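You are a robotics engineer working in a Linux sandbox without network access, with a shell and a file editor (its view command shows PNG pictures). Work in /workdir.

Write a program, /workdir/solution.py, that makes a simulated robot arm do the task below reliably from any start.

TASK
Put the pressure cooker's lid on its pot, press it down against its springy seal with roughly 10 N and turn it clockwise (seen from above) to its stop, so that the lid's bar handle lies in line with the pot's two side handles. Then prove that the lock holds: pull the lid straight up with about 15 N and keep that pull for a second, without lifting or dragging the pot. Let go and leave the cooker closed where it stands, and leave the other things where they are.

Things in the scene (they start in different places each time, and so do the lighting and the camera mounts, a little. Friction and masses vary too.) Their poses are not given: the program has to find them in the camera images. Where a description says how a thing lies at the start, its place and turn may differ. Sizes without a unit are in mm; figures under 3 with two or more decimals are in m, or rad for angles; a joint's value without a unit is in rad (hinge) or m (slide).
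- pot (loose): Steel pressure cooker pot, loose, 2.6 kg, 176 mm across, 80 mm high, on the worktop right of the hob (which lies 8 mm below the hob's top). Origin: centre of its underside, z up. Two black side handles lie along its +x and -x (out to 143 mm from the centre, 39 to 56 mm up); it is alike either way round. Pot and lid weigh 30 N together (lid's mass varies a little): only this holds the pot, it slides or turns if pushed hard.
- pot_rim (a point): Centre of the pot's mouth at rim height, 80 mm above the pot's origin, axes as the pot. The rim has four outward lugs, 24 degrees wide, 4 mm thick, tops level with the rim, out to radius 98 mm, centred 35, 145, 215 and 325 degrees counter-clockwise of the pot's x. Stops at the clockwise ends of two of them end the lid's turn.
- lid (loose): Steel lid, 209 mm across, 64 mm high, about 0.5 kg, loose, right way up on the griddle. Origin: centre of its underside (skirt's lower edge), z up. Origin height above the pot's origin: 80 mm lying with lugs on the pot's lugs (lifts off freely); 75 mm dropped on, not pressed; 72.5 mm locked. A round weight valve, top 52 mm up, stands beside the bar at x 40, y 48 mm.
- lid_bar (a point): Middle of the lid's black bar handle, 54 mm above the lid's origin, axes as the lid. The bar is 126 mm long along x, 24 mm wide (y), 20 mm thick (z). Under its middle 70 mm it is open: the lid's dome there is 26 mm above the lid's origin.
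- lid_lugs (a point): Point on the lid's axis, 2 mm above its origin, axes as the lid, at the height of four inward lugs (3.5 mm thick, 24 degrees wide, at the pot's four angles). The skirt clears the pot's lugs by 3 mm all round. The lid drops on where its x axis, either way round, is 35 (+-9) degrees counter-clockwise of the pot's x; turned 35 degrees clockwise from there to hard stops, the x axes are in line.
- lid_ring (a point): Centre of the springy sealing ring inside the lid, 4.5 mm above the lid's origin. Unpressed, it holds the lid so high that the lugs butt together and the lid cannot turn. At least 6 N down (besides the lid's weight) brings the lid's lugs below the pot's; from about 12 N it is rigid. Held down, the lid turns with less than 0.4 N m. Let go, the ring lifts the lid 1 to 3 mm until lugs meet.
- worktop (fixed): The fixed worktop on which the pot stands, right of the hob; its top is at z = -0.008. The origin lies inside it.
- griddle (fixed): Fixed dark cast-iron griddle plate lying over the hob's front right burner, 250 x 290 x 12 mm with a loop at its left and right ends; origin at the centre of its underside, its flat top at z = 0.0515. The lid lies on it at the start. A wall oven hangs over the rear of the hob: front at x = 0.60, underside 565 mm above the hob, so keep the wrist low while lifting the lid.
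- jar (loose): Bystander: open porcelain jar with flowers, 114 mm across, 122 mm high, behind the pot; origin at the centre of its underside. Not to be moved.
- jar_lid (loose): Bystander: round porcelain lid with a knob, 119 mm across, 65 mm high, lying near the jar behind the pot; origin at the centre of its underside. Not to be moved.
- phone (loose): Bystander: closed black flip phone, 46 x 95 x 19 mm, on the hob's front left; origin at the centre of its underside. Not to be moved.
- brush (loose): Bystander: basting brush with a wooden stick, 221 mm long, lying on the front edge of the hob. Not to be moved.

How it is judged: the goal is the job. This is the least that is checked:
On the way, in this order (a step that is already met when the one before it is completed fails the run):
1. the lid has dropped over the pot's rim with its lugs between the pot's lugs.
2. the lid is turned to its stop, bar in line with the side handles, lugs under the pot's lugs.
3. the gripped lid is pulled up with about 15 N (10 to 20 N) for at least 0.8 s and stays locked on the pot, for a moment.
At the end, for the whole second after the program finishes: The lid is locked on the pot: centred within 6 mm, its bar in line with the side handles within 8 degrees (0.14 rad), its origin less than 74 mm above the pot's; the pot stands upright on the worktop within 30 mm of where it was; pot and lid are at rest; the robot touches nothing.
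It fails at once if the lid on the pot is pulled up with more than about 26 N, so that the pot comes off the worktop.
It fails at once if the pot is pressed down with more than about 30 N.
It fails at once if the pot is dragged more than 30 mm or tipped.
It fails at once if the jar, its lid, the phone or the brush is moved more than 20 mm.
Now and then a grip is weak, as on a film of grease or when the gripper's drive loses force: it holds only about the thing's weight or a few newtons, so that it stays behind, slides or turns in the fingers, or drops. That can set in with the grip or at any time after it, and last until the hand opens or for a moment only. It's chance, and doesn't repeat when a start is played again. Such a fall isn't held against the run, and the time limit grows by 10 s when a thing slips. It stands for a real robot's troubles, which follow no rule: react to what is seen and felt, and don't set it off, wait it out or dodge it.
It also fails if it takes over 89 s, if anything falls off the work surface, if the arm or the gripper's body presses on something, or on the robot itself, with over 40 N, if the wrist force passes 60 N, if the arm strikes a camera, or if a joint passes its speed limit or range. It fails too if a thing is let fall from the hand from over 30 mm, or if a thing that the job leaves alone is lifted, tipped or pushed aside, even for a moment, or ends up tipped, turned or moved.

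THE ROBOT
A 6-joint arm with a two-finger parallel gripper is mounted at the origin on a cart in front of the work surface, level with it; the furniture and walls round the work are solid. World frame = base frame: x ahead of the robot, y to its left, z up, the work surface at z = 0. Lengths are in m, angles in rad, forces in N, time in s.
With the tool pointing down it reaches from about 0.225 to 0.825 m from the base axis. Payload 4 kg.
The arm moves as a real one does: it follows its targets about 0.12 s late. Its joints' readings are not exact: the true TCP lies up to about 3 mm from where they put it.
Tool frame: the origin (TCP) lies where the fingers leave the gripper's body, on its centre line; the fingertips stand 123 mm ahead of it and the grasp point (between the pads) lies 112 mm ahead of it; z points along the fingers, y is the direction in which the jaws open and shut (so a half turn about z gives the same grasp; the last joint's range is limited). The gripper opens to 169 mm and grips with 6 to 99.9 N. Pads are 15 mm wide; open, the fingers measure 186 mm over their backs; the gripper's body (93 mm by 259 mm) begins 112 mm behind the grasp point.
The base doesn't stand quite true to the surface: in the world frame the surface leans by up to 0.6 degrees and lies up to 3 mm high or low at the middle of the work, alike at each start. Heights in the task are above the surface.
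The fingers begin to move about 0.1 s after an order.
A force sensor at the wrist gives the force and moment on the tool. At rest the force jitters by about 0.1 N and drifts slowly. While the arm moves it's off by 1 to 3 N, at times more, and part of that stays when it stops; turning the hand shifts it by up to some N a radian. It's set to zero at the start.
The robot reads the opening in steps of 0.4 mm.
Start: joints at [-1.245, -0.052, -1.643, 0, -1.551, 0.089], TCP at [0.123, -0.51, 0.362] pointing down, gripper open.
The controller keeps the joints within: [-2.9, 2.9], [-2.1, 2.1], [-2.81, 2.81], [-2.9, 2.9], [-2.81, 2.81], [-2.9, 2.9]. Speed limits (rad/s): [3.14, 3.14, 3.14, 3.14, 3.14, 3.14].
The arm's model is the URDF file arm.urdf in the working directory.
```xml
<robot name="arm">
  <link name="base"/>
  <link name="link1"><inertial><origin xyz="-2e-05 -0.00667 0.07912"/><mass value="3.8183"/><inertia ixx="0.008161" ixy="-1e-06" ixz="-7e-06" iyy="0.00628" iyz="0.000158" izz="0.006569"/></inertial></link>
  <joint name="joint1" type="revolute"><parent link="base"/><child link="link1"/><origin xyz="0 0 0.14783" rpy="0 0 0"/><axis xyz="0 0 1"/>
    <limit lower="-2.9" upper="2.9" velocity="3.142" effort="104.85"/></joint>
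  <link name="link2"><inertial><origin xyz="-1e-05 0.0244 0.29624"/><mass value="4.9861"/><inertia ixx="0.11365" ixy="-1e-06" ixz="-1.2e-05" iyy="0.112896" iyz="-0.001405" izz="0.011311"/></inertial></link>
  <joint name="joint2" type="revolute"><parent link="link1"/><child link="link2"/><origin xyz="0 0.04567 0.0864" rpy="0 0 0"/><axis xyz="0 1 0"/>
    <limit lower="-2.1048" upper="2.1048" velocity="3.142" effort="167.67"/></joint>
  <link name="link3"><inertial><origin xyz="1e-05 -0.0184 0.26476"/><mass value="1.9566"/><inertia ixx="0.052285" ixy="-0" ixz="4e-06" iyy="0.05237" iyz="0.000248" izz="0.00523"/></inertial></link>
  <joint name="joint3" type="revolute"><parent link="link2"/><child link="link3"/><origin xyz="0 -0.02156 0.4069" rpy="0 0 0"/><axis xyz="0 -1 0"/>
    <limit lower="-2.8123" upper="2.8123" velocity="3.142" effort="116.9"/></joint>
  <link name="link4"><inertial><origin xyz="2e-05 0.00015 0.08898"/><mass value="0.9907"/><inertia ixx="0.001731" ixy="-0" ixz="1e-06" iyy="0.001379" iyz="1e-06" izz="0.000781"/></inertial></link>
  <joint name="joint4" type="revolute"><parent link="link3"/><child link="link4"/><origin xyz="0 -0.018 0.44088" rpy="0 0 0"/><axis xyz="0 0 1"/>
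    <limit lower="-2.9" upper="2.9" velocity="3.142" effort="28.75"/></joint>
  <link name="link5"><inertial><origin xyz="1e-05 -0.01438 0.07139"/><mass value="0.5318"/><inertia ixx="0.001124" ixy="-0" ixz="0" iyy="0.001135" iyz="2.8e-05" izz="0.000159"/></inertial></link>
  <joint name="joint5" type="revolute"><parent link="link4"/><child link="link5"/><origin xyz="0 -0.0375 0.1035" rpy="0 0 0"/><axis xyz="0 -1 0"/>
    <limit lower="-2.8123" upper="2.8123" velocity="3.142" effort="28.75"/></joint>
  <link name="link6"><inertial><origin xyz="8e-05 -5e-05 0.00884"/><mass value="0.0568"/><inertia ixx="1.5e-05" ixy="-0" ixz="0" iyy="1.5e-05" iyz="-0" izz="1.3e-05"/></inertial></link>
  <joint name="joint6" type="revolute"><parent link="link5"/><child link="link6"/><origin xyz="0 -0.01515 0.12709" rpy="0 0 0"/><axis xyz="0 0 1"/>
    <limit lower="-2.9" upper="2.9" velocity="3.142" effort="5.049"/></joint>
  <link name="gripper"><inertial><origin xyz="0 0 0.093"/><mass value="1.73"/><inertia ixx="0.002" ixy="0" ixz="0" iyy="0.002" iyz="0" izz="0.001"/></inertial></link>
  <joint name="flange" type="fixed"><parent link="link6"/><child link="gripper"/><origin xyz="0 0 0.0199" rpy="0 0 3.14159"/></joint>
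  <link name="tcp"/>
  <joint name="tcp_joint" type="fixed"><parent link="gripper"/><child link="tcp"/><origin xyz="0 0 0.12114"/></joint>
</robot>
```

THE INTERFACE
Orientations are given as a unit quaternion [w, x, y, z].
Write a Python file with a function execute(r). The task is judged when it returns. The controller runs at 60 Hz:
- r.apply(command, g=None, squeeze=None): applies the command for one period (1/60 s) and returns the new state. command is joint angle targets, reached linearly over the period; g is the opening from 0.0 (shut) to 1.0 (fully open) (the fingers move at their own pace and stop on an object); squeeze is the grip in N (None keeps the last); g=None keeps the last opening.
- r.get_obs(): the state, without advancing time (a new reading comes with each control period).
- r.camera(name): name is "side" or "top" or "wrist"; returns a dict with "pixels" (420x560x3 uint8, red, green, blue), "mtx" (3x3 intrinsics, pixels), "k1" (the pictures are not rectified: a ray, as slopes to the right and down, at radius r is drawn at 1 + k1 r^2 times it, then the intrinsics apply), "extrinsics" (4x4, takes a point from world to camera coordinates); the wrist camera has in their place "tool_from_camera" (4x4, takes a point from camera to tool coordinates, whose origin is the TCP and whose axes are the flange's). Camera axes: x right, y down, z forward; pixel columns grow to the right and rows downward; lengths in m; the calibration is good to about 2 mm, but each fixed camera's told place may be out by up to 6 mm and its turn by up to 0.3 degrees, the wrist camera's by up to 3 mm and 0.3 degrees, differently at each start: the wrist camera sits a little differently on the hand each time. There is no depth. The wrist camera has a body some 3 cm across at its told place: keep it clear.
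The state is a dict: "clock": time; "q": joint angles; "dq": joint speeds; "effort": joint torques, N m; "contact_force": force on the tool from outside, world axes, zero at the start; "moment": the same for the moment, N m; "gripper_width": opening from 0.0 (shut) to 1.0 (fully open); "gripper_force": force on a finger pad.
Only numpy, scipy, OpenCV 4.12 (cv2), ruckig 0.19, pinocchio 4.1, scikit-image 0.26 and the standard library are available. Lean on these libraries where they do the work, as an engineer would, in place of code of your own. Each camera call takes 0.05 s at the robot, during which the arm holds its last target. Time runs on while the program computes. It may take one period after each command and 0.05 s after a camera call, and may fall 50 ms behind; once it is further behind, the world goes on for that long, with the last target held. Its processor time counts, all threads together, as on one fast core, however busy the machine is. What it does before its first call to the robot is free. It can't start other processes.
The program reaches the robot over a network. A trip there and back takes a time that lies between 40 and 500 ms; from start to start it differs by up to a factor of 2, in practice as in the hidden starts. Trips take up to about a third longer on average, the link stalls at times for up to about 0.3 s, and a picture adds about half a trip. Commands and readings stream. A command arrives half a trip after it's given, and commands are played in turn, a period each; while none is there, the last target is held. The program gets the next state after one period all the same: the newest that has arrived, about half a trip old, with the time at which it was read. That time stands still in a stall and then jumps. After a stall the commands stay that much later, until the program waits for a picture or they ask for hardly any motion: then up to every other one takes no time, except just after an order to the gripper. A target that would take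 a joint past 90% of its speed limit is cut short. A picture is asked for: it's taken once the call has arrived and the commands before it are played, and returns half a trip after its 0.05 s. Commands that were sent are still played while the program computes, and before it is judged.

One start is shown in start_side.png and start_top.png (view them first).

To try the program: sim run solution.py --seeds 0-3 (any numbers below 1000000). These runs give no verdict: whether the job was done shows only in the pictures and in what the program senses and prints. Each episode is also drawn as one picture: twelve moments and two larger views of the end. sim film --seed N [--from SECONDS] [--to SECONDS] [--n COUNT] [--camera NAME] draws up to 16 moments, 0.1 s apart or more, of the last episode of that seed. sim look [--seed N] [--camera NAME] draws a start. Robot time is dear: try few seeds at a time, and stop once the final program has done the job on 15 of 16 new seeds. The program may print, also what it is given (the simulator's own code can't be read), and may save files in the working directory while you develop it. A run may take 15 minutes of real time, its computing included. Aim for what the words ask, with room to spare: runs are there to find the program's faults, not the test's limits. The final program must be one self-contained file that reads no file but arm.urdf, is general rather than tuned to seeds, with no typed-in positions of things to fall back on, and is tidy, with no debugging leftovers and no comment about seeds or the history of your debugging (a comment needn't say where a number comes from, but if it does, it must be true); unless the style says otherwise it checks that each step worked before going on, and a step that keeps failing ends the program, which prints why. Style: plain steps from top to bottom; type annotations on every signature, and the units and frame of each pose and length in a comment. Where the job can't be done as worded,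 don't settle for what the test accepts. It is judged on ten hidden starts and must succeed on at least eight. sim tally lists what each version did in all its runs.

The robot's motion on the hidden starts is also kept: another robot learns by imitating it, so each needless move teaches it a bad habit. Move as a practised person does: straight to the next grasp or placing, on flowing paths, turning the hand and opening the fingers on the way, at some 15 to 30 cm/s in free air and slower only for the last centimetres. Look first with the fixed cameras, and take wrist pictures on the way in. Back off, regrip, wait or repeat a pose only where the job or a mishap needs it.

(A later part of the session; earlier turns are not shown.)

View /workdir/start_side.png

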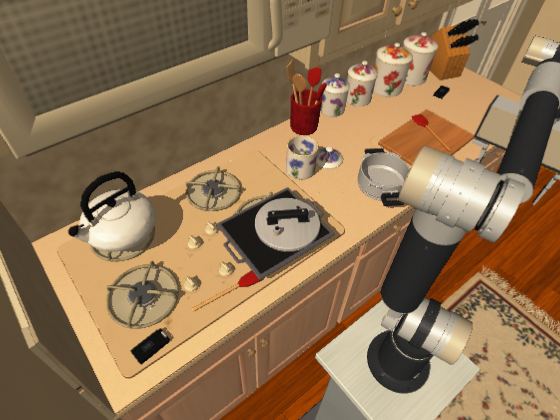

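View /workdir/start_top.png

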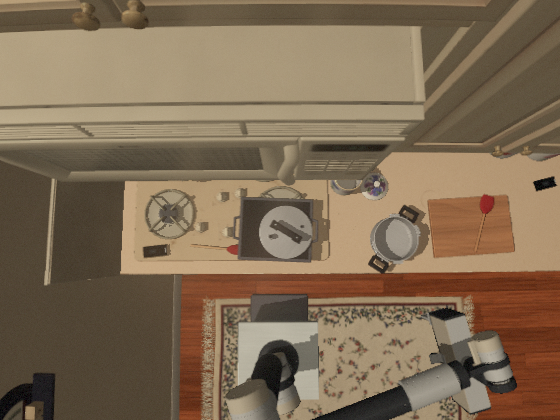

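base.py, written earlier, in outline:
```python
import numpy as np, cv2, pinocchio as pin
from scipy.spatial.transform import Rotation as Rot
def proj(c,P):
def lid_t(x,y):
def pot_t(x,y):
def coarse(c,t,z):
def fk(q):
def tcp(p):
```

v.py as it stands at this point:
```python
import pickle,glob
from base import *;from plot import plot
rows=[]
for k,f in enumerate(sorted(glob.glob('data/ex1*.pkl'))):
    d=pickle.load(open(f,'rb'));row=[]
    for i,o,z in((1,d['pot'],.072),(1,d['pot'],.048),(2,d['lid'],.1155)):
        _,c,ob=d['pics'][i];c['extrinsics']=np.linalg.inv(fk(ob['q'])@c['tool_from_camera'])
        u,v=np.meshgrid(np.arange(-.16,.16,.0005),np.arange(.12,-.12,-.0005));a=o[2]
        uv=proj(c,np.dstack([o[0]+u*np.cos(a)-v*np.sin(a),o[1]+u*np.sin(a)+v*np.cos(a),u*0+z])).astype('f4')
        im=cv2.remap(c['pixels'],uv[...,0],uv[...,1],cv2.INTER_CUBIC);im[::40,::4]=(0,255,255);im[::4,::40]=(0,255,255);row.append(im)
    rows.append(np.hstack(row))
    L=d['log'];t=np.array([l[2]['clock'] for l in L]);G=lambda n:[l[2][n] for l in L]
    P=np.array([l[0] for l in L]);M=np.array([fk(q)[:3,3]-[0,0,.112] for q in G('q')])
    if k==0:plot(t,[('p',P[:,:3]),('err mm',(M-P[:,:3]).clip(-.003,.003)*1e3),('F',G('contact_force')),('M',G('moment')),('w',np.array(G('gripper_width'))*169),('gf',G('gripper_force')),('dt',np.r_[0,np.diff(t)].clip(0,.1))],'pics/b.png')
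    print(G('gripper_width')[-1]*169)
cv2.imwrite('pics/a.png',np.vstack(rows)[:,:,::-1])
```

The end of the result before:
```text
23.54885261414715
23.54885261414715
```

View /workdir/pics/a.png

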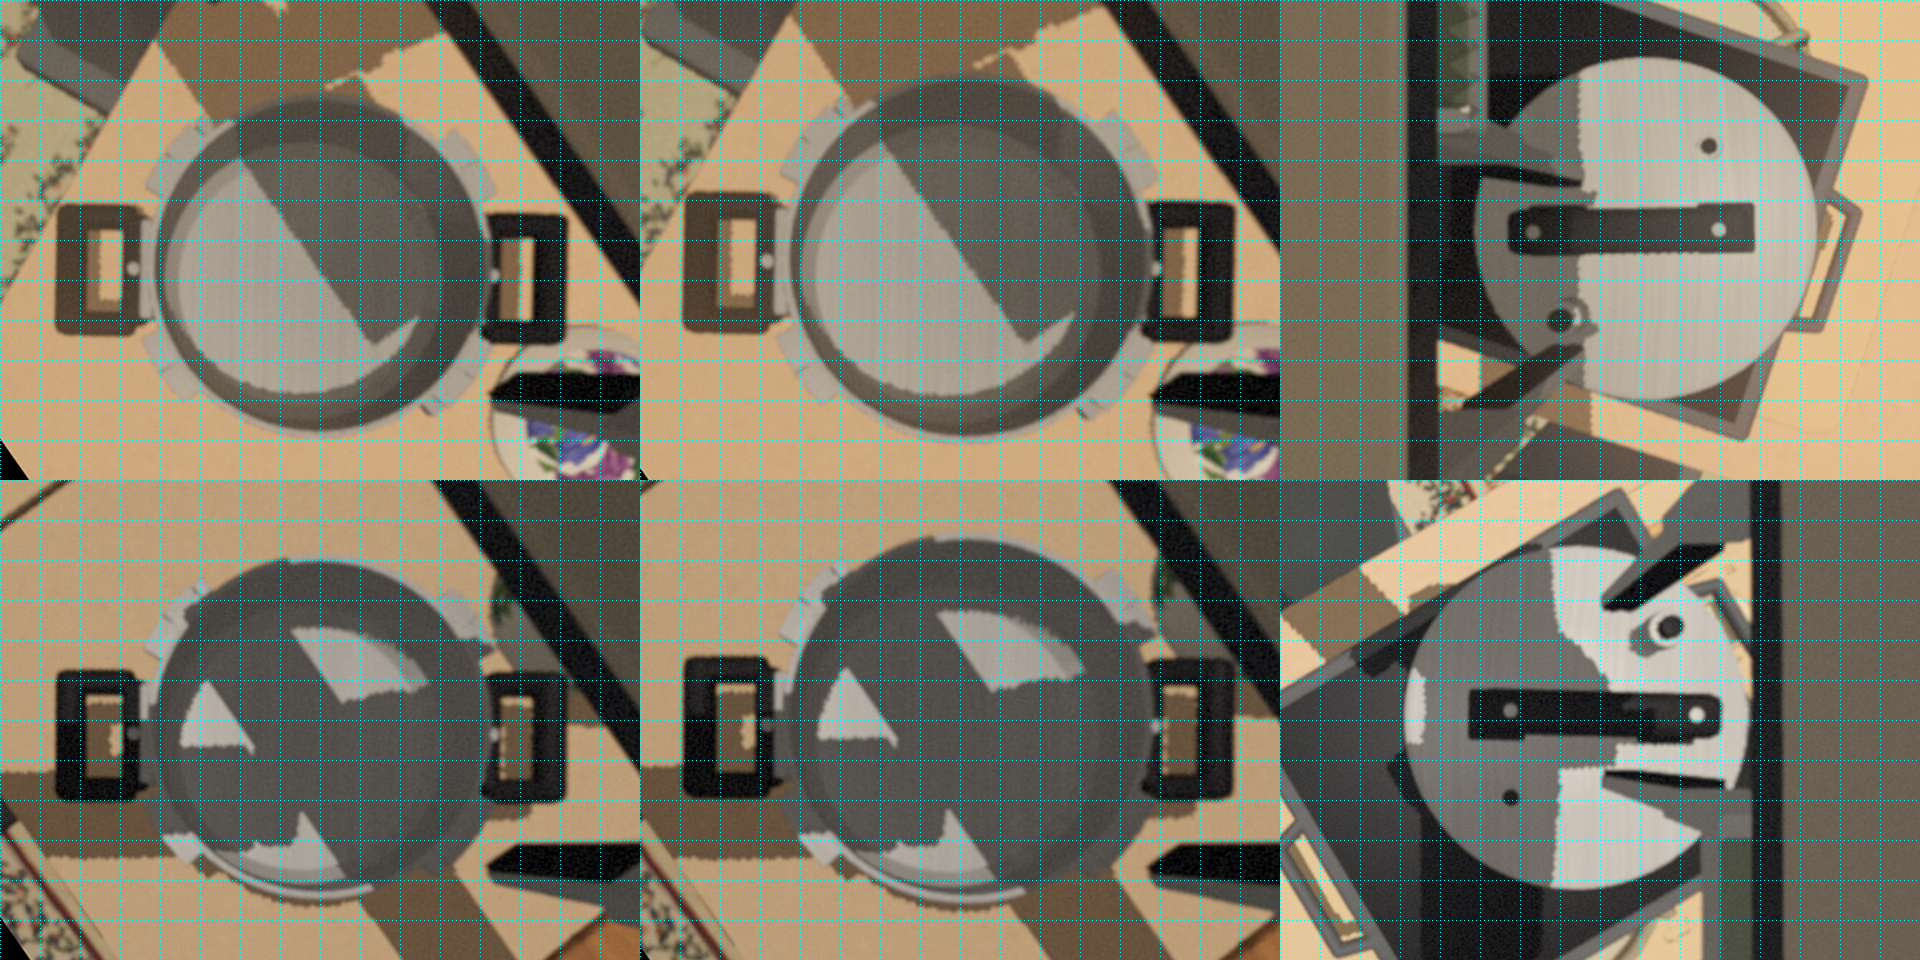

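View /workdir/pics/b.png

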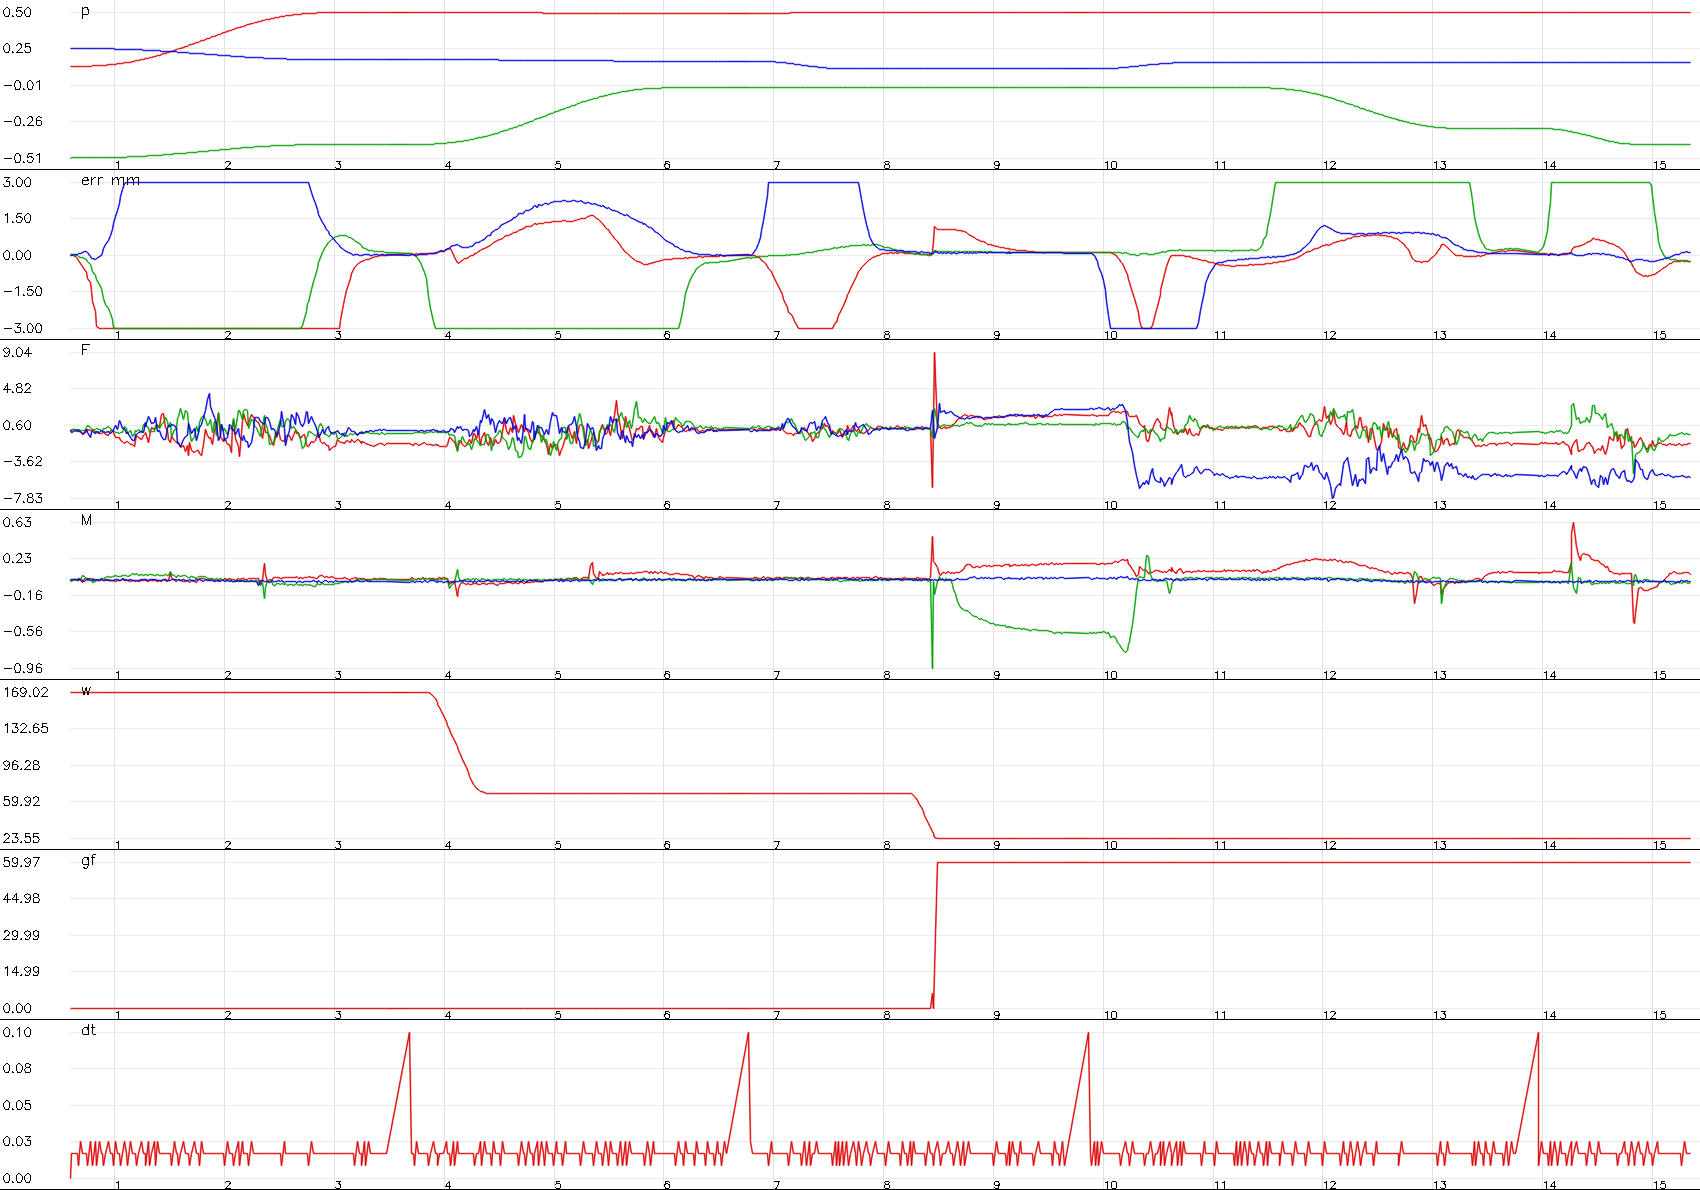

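```bash
cd /workdir; python3 -c "
import cv2
for f in ['start_top.png','pics/look_1.png','pics/look_2.png','pics/look_3.png']:
    print(cv2.imread(f)[255,345][::-1])
"
cat > v.py <<'E'
import pickle,glob
from base import *
d=pickle.load(open('data/ex1_-0.024.pkl','rb'))
a=cv2.resize(d['pics'][1][1]['pixels'][55:315,180:410],None,fx=4,fy=4,interpolation=cv2.INTER_CUBIC)
b=cv2.resize(d['pics'][2][1]['pixels'][55:315,170:400],None,fx=4,fy=4,interpolation=cv2.INTER_CUBIC)
cv2.imwrite('pics/a.png',np.hstack([a,b])[:,:,::-1])
E
python3 v.py; sim film --seed 1 --from 0 --to 0.1 --n 1 --camera side
```

View /workdir/pics/a.png

```text
[189 159 122]
[181 185 142]
[168 172 170]
[162 154 119]
picture: /workdir/pics/part_0_1.png
```

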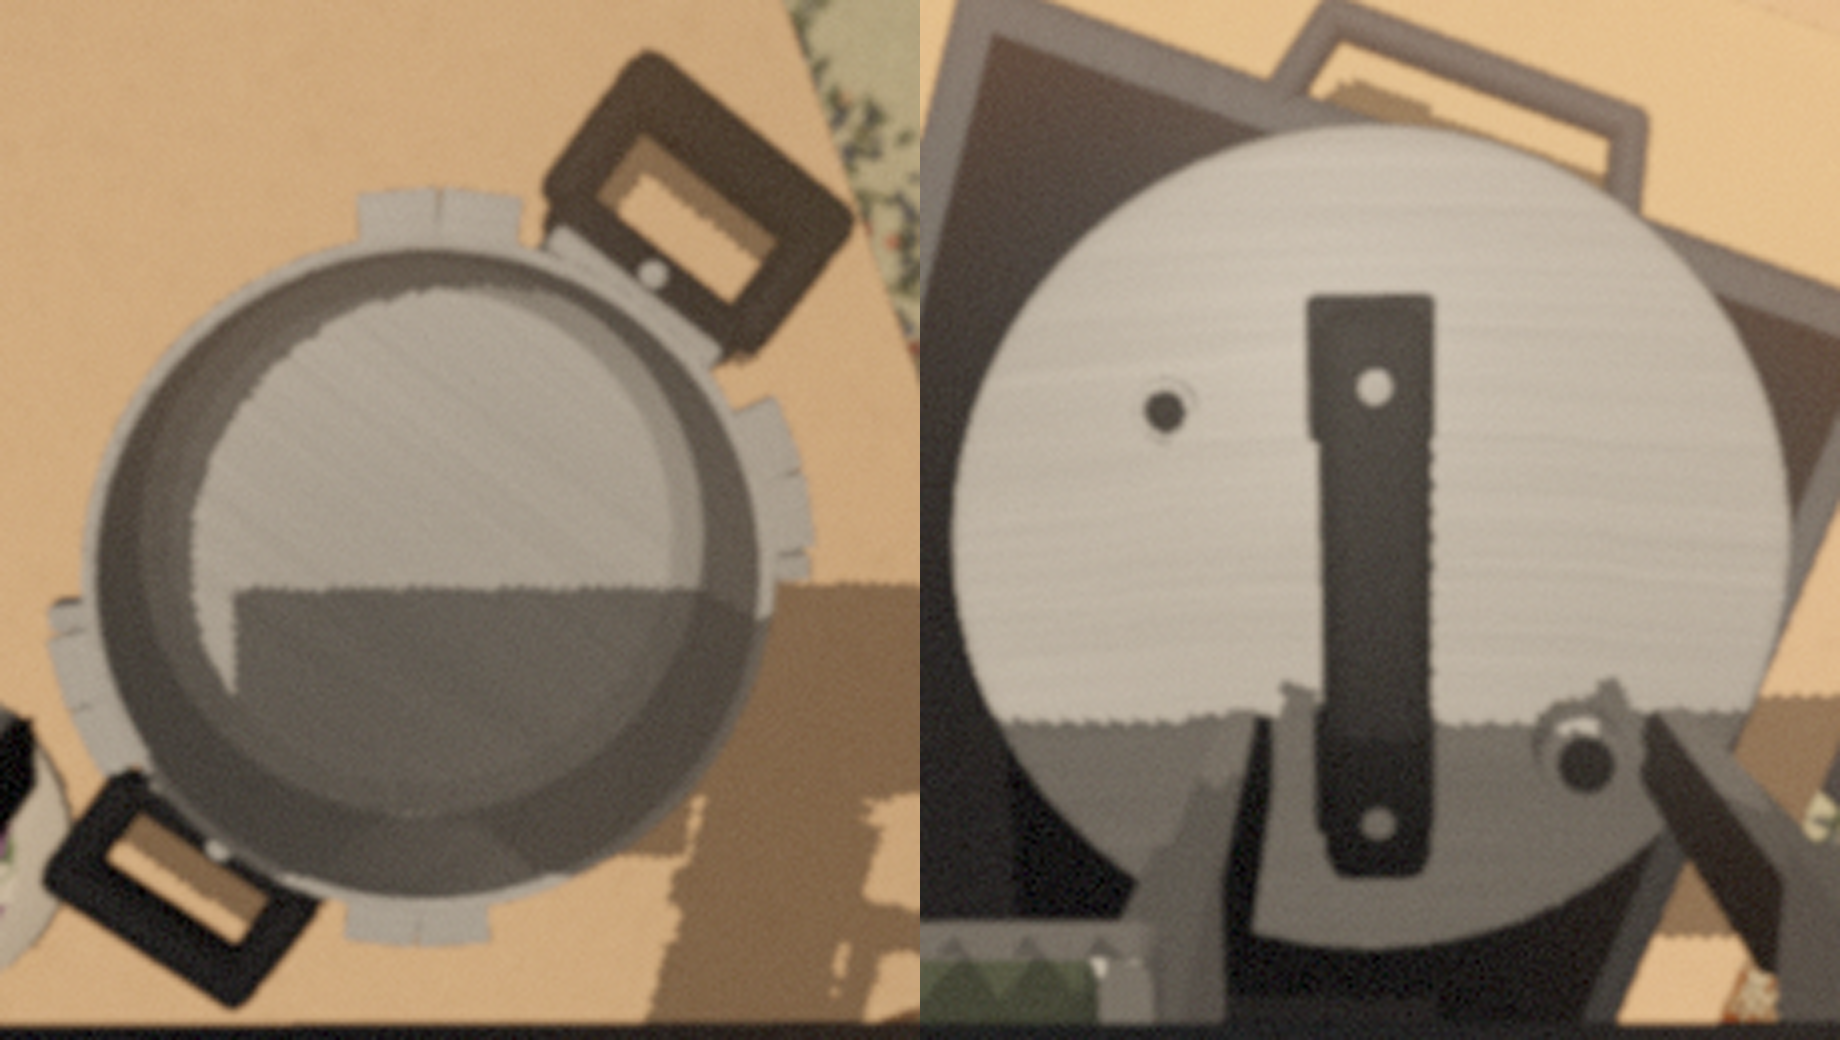

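```bash
cd /workdir; cat > vis.py <<'E'
import numpy as np,cv2
from dataclasses import dataclass
from scipy.spatial.transform import Rotation as Rot
from base import fk
@dataclass
class View:
    pixels: np.ndarray; mtx: np.ndarray; k1: float; E: np.ndarray; rows:int=420
    def project(s,P):
        p=P@s.E[:3,:3].T+s.E[:3,3];u=p[...,:2]/p[...,2:]
        return u*(1+s.k1*(u**2).sum(-1,keepdims=True))*s.mtx[0,0]+s.mtx[:2,2]
def view(c,o=None):
    E=c['extrinsics'] if 'tool_from_camera' not in c else np.linalg.inv(fk(o['q'])@c['tool_from_camera'])
    return View(c['pixels'].astype('f4'),c['mtx'].copy(),c['k1'],E,420 if 'tool_from_camera' not in c else 282)
def arc(r,a0,a1,n,zt,zl,sg,dark,grp):
    a=np.radians(np.linspace(a0,a1,n));c,s=np.cos(a),np.sin(a)
    return np.c_[r*c,r*s,sg*c,sg*s,np.tile([zt,zl,dark,grp],(n,1))]
def line(a,b,nr,n,zt,zl,grp):
    return np.c_[np.linspace(a,b,n),np.tile([*nr,zt,zl,1,grp],(n,1))]
def both(*p):
    e=np.vstack(p);return np.vstack([e,e*[-1,-1,-1,-1,1,1,1,1]])
def POT(ri=.0845,hw=.035,ho=.143):
    return both(arc(ri,0,177,60,.08,.08,-1,-1,0),
      *[arc(.098,a-9,a+9,10,.08,.076,1,0,1) for a in(35,145)],
      line((ho,-.027),(ho,.027),(1,0),14,.054,.041,2),
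      line((.108,hw),(.136,hw),(0,1),8,.054,.041,3),line((.108,-hw),(.136,-hw),(0,-1),8,.054,.041,3))
def LID(zt=.016):
    return both(arc(.1045,0,177.5,72,zt,0,1,0,0),
      line((-.03,.012),(.03,.012),(0,1),16,.062,.046,1),line((.063,-.007),(.063,.007),(1,0),5,.062,.046,2))
def pose(x,y,z,a):
    T=np.eye(4);T[:3,:3]=Rot.from_euler('z',a).as_matrix();T[:3,3]=x,y,z;return T
def sample(v,M,T,reach,hide=None):
    R=T[:3,:3];eye=np.linalg.inv(v.E@T)[:3,3]
    face=((eye[:2]-M[:,:2])*M[:,2:4]).sum(1)>0
    P=np.c_[M[:,:2],np.where(face,M[:,5],M[:,4])]@R.T+T[:3,3]
    uv=v.project(P);t=v.project(P+1e-4*np.c_[-M[:,3],M[:,2]]@R[:,:2].T)-uv
    t/=np.linalg.norm(t,axis=1,keepdims=True);n=np.c_[t[:,1],-t[:,0]]
    n*=np.sign(((v.project(P+1e-4*M[:,2:4]@R[:,:2].T)-uv)*n).sum(1))[:,None]
    ok=(uv>4).all(1)&(uv<[556,v.rows]).all(1)
    if hide is not None: ok&=~hide(uv)
    s=np.arange(-reach-1,reach+1.1,.5)
    g=(uv[:,None]+s[None,:,None]*n[:,None]).astype('f4')
    pr=sum(cv2.remap(v.pixels,g+(k*t[:,None]).astype('f4'),None,cv2.INTER_LINEAR,borderMode=cv2.BORDER_REPLICATE) for k in(-1,0,1))/3
    d=pr[:,3:]-pr[:,:-3];s=(s[3:]+s[:-3])/2
    st=np.where(M[:,6:7]==0,np.sqrt((d**2).mean(2)),np.maximum(d.mean(2)*M[:,6:7],0))
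    return P,uv,n,s,st,ok
def fit(v,M,T0,sig,reach=20,hide=None,dbg=None):
    T=T0.copy();x=np.zeros(6);W=np.diag(1/np.array(sig)**2)
    P,uv,n,s,st,ok=sample(v,M,T,reach*1.5,hide)
    k=np.arange(-reach,reach+1.);D=np.stack(np.meshgrid(k,k),-1).reshape(-1,2)
    sc=np.take_along_axis((st/(st+10))[ok],np.rint((n[ok]@D.T-s[0])*2).astype(int).clip(0,len(s)-1),1).sum(0)
    shift=D[sc.argmax()]
    for it,w in enumerate((0,5,4,3,2,2,2)):
        if it:
            P,uv,n,s,st,ok=sample(v,M,T,w,hide)
            peak=(st[:,1:-1]>=st[:,:-2])&(st[:,1:-1]>st[:,2:])
            sc=peak*st[:,1:-1]/(st[:,1:-1]+10)*np.exp(-.5*(s[1:-1]/w)**2)
            j=sc.argmax(1)+1;i=np.arange(len(j));a,b,c=st[i,j-1],st[i,j],st[i,j+1]
            off=s[j]+.25*(a-c)/np.minimum(a-2*b+c,-1e-6)
            found=ok&peak[i,j-1]&(b>4);wt=found*b/(b+10)
        else: off=n@shift;wt=ok*1.
        mv=[np.tile(e,(len(P),1)) for e in np.eye(3)]+[np.cross(e,P-T[:3,3]) for e in np.eye(3)]
        J=np.stack([((v.project(P+1e-5*m)-uv)*n).sum(1)/1e-5 for m in mv],1)
        dx=np.zeros(6)
        for _ in range(5):
            ww=wt/(1+((off-J@dx)/max(w/4,.5) )**2) if it else wt
            H=J.T@(J*ww[:,None])+W;dx=np.linalg.solve(H,J.T@(ww*off)-W@x)
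        x+=dx;T[:3,3]+=dx[:3];T[:3,:3]=Rot.from_rotvec(dx[3:]).as_matrix()@T[:3,:3]
    res=off-J@dx;inl=found&(abs(res)<1)
    if dbg is not None:
        dbg.update(uv=uv+n*(J@dx)[:,None],ok=ok,inl=inl,res=res,found=found,sd=np.sqrt(np.diag(np.linalg.inv(H))),M=M)
    return T,inl.sum()/max(ok.sum(),1)
def draw(v,*ds,z=2):
    im=cv2.resize(v.pixels.astype('u1'),None,fx=z,fy=z,interpolation=cv2.INTER_CUBIC)
    for d in ds:
        for p,o,i in zip(d['uv'],d['ok'],d['inl']):
            if o:cv2.circle(im,tuple(np.rint((p+.5)*z-.5).astype(int).tolist()),1,(0,255,0) if i else (255,0,0),-1)
    return im
def show(T,s,d):
    R=T[:3,:3];g=d['M'][:,7]
    return f"p={np.round(T[:3,3]*1e3,1)} yaw={np.degrees(np.arctan2(R[1,0],R[0,0])):.1f} n={np.round(np.degrees(R[:2,2]),2)} s={s:.2f} sd={np.round(d['sd'][:3]*1e3,2)} res={[round(float(np.median(d['res'][(g==k)&d['found']])),2) for k in np.unique(g) if ((g==k)&d['found']).any()]}"
def hider(v,L):
    a=np.linspace(0,2*np.pi,40);P=np.vstack([np.c_[.109*np.cos(a),.109*np.sin(a),a*0+z] for z in(0,.016)])@L[:3,:3].T+L[:3,3]
    h=cv2.convexHull(v.project(P).astype('f4'))
    return lambda uv:np.array([cv2.pointPolygonTest(h,(float(p[0]),float(p[1])),False)>0 for p in uv])
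E
cat > v.py <<'E'
import pickle,glob,time
from vis import *
rows=[]
for f in sorted(glob.glob('data/ex1*.pkl')):
    d=pickle.load(open(f,'rb'));V=[view(c,o) for _,c,o in d['pics']];H=[fk(o['q']) for _,c,o in d['pics']];ims=[]
    pot=pose(*d['pot'][:2],-.008,d['pot'][2]);lid=pose(*d['lid'][:2],.0515,d['lid'][2])
    S=[.02,.02,.02,.01,.01,.1]
    def F(n,v,M,T,S=S,**k):
        g={};t=time.time();T,s=fit(v,M,T,S,dbg=g,**k);print(n,show(T,s,g),round(time.time()-t,3));return T,g
    _,a=F('top pot',V[0],POT(),pot,[.02,.02,.002,.005,.005,.1],reach=3);_,b=F('top lid',V[0],LID(),lid,[.02,.02,.002,.005,.005,.1],reach=3);ims.append(draw(V[0],a,b))
    pot,a=F('pot',V[1],POT(),pot);ims.append(draw(V[1],a))
    lid,a=F('lid',V[2],LID(),lid);ims.append(draw(V[2],a))
    lid,a=F('lid gripped',V[3],LID(),lid);ims.append(draw(V[3],a))
    G=np.linalg.inv(H[3])@lid;print('  inhand',np.round(G[:3,3]*1e3,1))
    for i in(4,5):
        L,a=F('lid carried',V[i],LID(),H[i]@G);print('  inhand',np.round((np.linalg.inv(H[i])@L)[:3,3]*1e3,1))
        _,b=F('pot',V[i],POT(),pot,hide=hider(V[i],L));ims.append(draw(V[i],a,b))
    rows.append(np.vstack([np.hstack([i[:620] for i in ims[k:k+2]]) for k in(0,2,4)]))
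cv2.imwrite('pics/a.png',rows[0][:,:,::-1]);cv2.imwrite('pics/b.png',rows[1][:,:,::-1])
E
python3 v.py
```

View /workdir/pics/b.png

```text
top pot p=[ 495.9 -416.2   -9.4] yaw=29.0 n=[-0.04 -0.03] s=0.84 sd=[0.59 0.85 1.89] res=[0.15, -0.13, -0.51, 0.09] 0.007
top lid p=[501.9 -27.8  49.6] yaw=-71.1 n=[0. 0.] s=0.98 sd=[0.51 0.53 1.87] res=[-0.29, 0.16, 0.48] 0.006
pot p=[ 503.1 -425.1  -16.1] yaw=28.2 n=[-0.57 -0.41] s=0.93 sd=[0.37 0.48 0.43] res=[-0.01, 0.7, -0.53, 0.05] 0.012
lid p=[507.8 -32.9  42.5] yaw=-71.3 n=[-0.05 -0.31] s=0.90 sd=[0.13 0.16 0.39] res=[0.04, -0.37, -0.47] 0.01
lid gripped p=[504.3 -34.1  42.7] yaw=-71.5 n=[ 0.03 -0.29] s=0.93 sd=[0.11 0.16 0.33] res=[0.02, -0.4, -0.02] 0.01
  inhand [ 11.   -0.7 175.4]
lid carried p=[ 491.8 -316.2   86.1] yaw=-114.9 n=[-0.22 -0.55] s=0.91 sd=[0.14 0.18 0.39] res=[0.03, -0.14, 0.04] 0.01
  inhand [ 11.2  -0.5 175.9]
pot p=[ 501.8 -425.5  -15.9] yaw=28.2 n=[-0.05 -0.15] s=0.90 sd=[0.48 0.54 0.54] res=[0.09, 0.65, -1.64, -0.03] 0.011
lid carried p=[ 491.6 -426.4   86.3] yaw=-115.1 n=[-0.19 -0.46] s=0.90 sd=[0.14 0.16 0.39] res=[0.04, 0.02, 0.22] 0.01
  inhand [ 10.9  -0.6 175.8]
pot p=[ 506.7 -425.    -5.3] yaw=28.8 n=[-0.54 -0.41] s=1.00 sd=[1.63 0.69 5.64] res=[-0.02, 0.07] 0.009
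top pot p=[ 513.7 -428.2   -8.8] yaw=-36.2 n=[ 0.05 -0.05] s=0.83 sd=[0.6 0.9 1.9] res=[0.09, 0.02, -0.5, 0.28] 0.007
top lid p=[517.6  65.3  49.7] yaw=59.0 n=[ 0.04 -0.04] s=0.98 sd=[0.5  0.51 1.86] res=[-0.26, 0.08, 0.33] 0.006
pot p=[ 516.5 -430.3  -15.8] yaw=-36.9 n=[-0.67  0.43] s=0.86 sd=[0.42 0.44 0.5 ] res=[0.02, 0.56, -0.52, 0.09] 0.011
lid p=[514.   68.8  43.9] yaw=58.1 n=[ 0.27 -0.29] s=0.93 sd=[0.14 0.17 0.45] res=[0.05, -0.52, 0.07] 0.009
lid gripped p=[515.5  67.6  43.7] yaw=58.2 n=[ 0.28 -0.42] s=0.85 sd=[0.13 0.14 0.35] res=[0.02, -0.37, 0.36] 0.009
  inhand [ -2.6   2.4 174.3]
lid carried p=[ 518.7 -315.3   86.3] yaw=-2.2 n=[-0.3 -0.3] s=0.78 sd=[0.18 0.15 0.44] res=[0.0, -0.28, 0.25] 0.01
  inhand [ -2.6   2.6 175.7]
pot p=[ 515.9 -430.6  -16.8] yaw=-35.8 n=[-0.62  0.59] s=0.95 sd=[0.45 0.62 0.72] res=[0.08, 0.6, 0.02, 0.24] 0.01
lid carried p=[ 518.1 -425.9   86.5] yaw=-2.3 n=[-0.3  -0.33] s=0.78 sd=[0.19 0.14 0.42] res=[0.01, -0.17, -0.45] 0.01
  inhand [ -2.3   2.4 175.6]
pot p=[ 518.  -433.7   -5. ] yaw=-36.3 n=[-0.66  0.41] s=1.00 sd=[1.32 1.77 3.41] res=[-0.03, 0.05] 0.01
```

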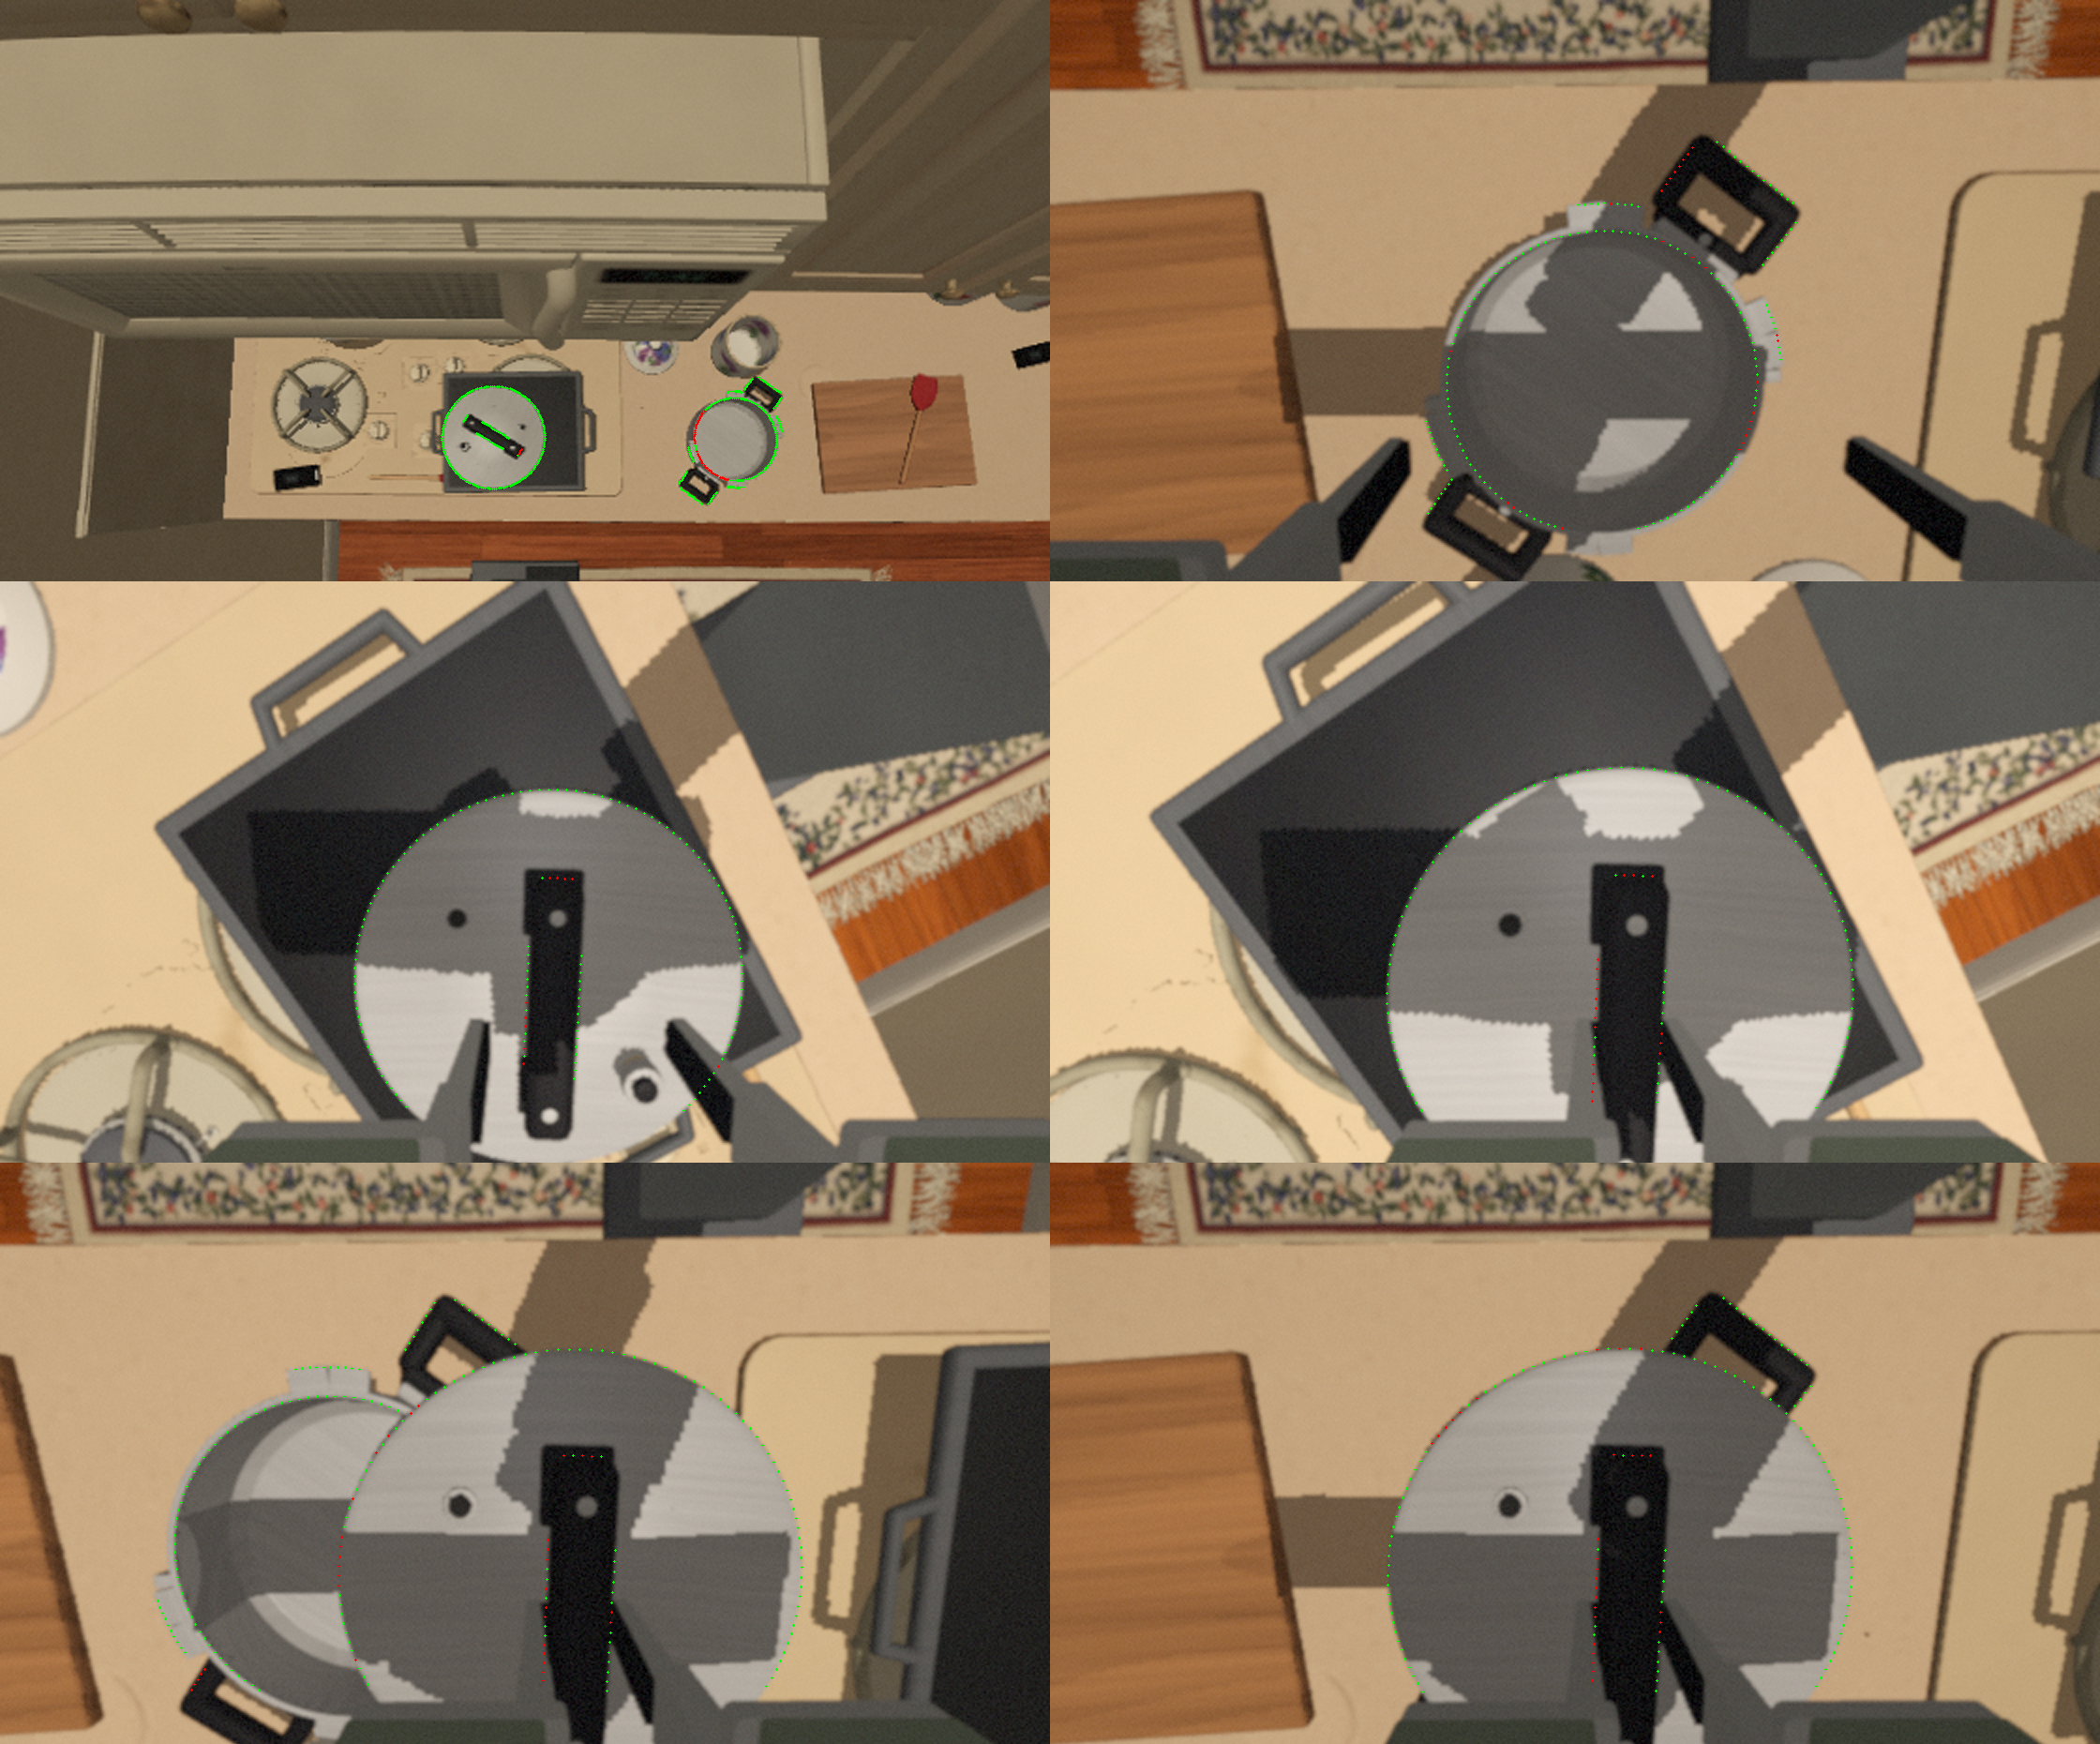

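```bash
cd /workdir; cat >> vis.py <<'E'
def LID2(zt=.014,rx=.046,rr=.0034,bw=.012,bt=.063,bl=.045):
    riv=arc(rr,0,330,12,.0645,.0645,1,-1,2);riv[:,0]+=rx
    return both(arc(.1045,0,177.5,72,zt,0,1,0,0),line((-.03,bw),(.03,bw),(0,1),16,bt,bl,1),riv)
def POT2(ri=.084,hw=.035,ho=.143,zt=.054,zl=.041,zt2=.054,zl2=.041):
    return both(arc(ri,0,177,60,.08,.08,-1,-1,0),
      *[arc(.098,a-9,a+9,10,.08,.076,1,0,1) for a in(35,145)],
      line((ho,-.027),(ho,.027),(1,0),14,zt,zl,2),
      line((.108,hw),(.136,hw),(0,1),8,zt2,zl2,3),line((.108,-hw),(.136,-hw),(0,-1),8,zt2,zl2,3))
E
cat > cal.py <<'E'
import pickle,glob,time
from vis import *
from scipy.optimize import minimize
LV=[];PV=[]
for f in sorted(glob.glob('data/ex1*.pkl')):
    d=pickle.load(open(f,'rb'));V=[view(c,o) for _,c,o in d['pics']];H=[fk(o['q']) for _,c,o in d['pics']]
    pot=pose(*d['pot'][:2],-.008,d['pot'][2]);lid=pose(*d['lid'][:2],.0515,d['lid'][2]);S=[.02,.02,.02,.002,.002,.1]
    pot=fit(V[1],POT(),pot,S)[0];PV.append((V[1],pot,None));V[1].rows=305
    for i in(2,3):lid=fit(V[i],LID(),lid,S)[0];LV.append((V[i],lid,None))
    L=fit(V[4],LID(),H[4]@np.linalg.inv(H[3])@lid,S)[0];PV.append((V[4],pot,hider(V[4],L)))
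def cost(M,VV,pr=False):
    c=0
    for v,T,h in VV:
        g={};T,s=fit(v,M,T,[.02,.02,.02,.004,.004,.1],2,h,g)
        c+=np.where(g['found'],np.minimum(g['res']**2,1.5),1.5)[g['ok']].mean()
        if pr:print(show(T,s,g))
    return c
for F,x0,VV in((LID2,[14,46,3.4,12,63,45],LV),(POT2,[84,35,143,54,41,54,41],PV)):
    x0=np.array(x0,float)
    r=minimize(lambda x:cost(F(*x/1e3),VV)+1e-3*((x-x0)**2).sum()/4,x0,method='Nelder-Mead',options=dict(maxfev=350,initial_simplex=np.vstack([x0,x0+np.eye(len(x0))*1.5])))
    print(r.x.round(2),r.fun);cost(F(*r.x/1e3),VV,True)
E
OMP_NUM_THREADS=1 python3 cal.py
cat > v.py <<'E'
import pickle,glob
from vis import *
ims=[]
for f in sorted(glob.glob('data/cap*.pkl')):
    d=pickle.load(open(f,'rb'));ims.append(cv2.resize(d['side']['pixels'][190:275,235:335],None,fx=8,fy=8,interpolation=cv2.INTER_CUBIC))
cv2.imwrite('pics/a.png',np.hstack(ims[1:3])[:,:,::-1])
E
python3 v.py
```

```text
[14.58 47.49  3.59 11.48 62.29 45.11] 0.5929927504470702
p=[507.8 -32.9  44.2] yaw=-71.1 n=[-0.08 -0.12] s=0.92 sd=[0.12 0.14 0.36] res=[-0.01, 0.12, 0.01]
p=[504.3 -34.1  44.2] yaw=-71.2 n=[-0.03 -0.1 ] s=0.92 sd=[0.11 0.14 0.32] res=[0.01, 0.06, 0.01]
p=[514.   68.8  45.4] yaw=58.5 n=[ 0.17 -0.03] s=0.98 sd=[0.13 0.16 0.41] res=[0.04, -0.14, -0.05]
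p=[515.4  67.6  45.2] yaw=58.3 n=[ 0.17 -0.09] s=0.93 sd=[0.13 0.13 0.35] res=[-0.0, -0.3, 0.07]
[ 83.96  36.26 141.58  51.67  40.36  52.16  45.99] 0.28088443470638164
p=[ 502.4 -426.   -13.6] yaw=28.8 n=[-0.08 -0.05] s=0.99 sd=[0.19 0.24 0.33] res=[0.04, 0.03, 0.07, -0.03]
p=[ 501.6 -425.5  -14.2] yaw=28.7 n=[0.02 0.01] s=1.00 sd=[0.23 0.28 0.42] res=[0.0, 0.01, -0.05, -0.04]
p=[ 515.3 -429.9  -13.7] yaw=-36.3 n=[-0.08  0.05] s=0.93 sd=[0.22 0.23 0.36] res=[-0.03, -0.01, 0.01, 0.01]
p=[ 514.8 -428.8  -13.5] yaw=-36.3 n=[-0.02  0.04] s=1.00 sd=[0.27 0.39 0.62] res=[0.02, 0.14, -0.05, -0.0]
```

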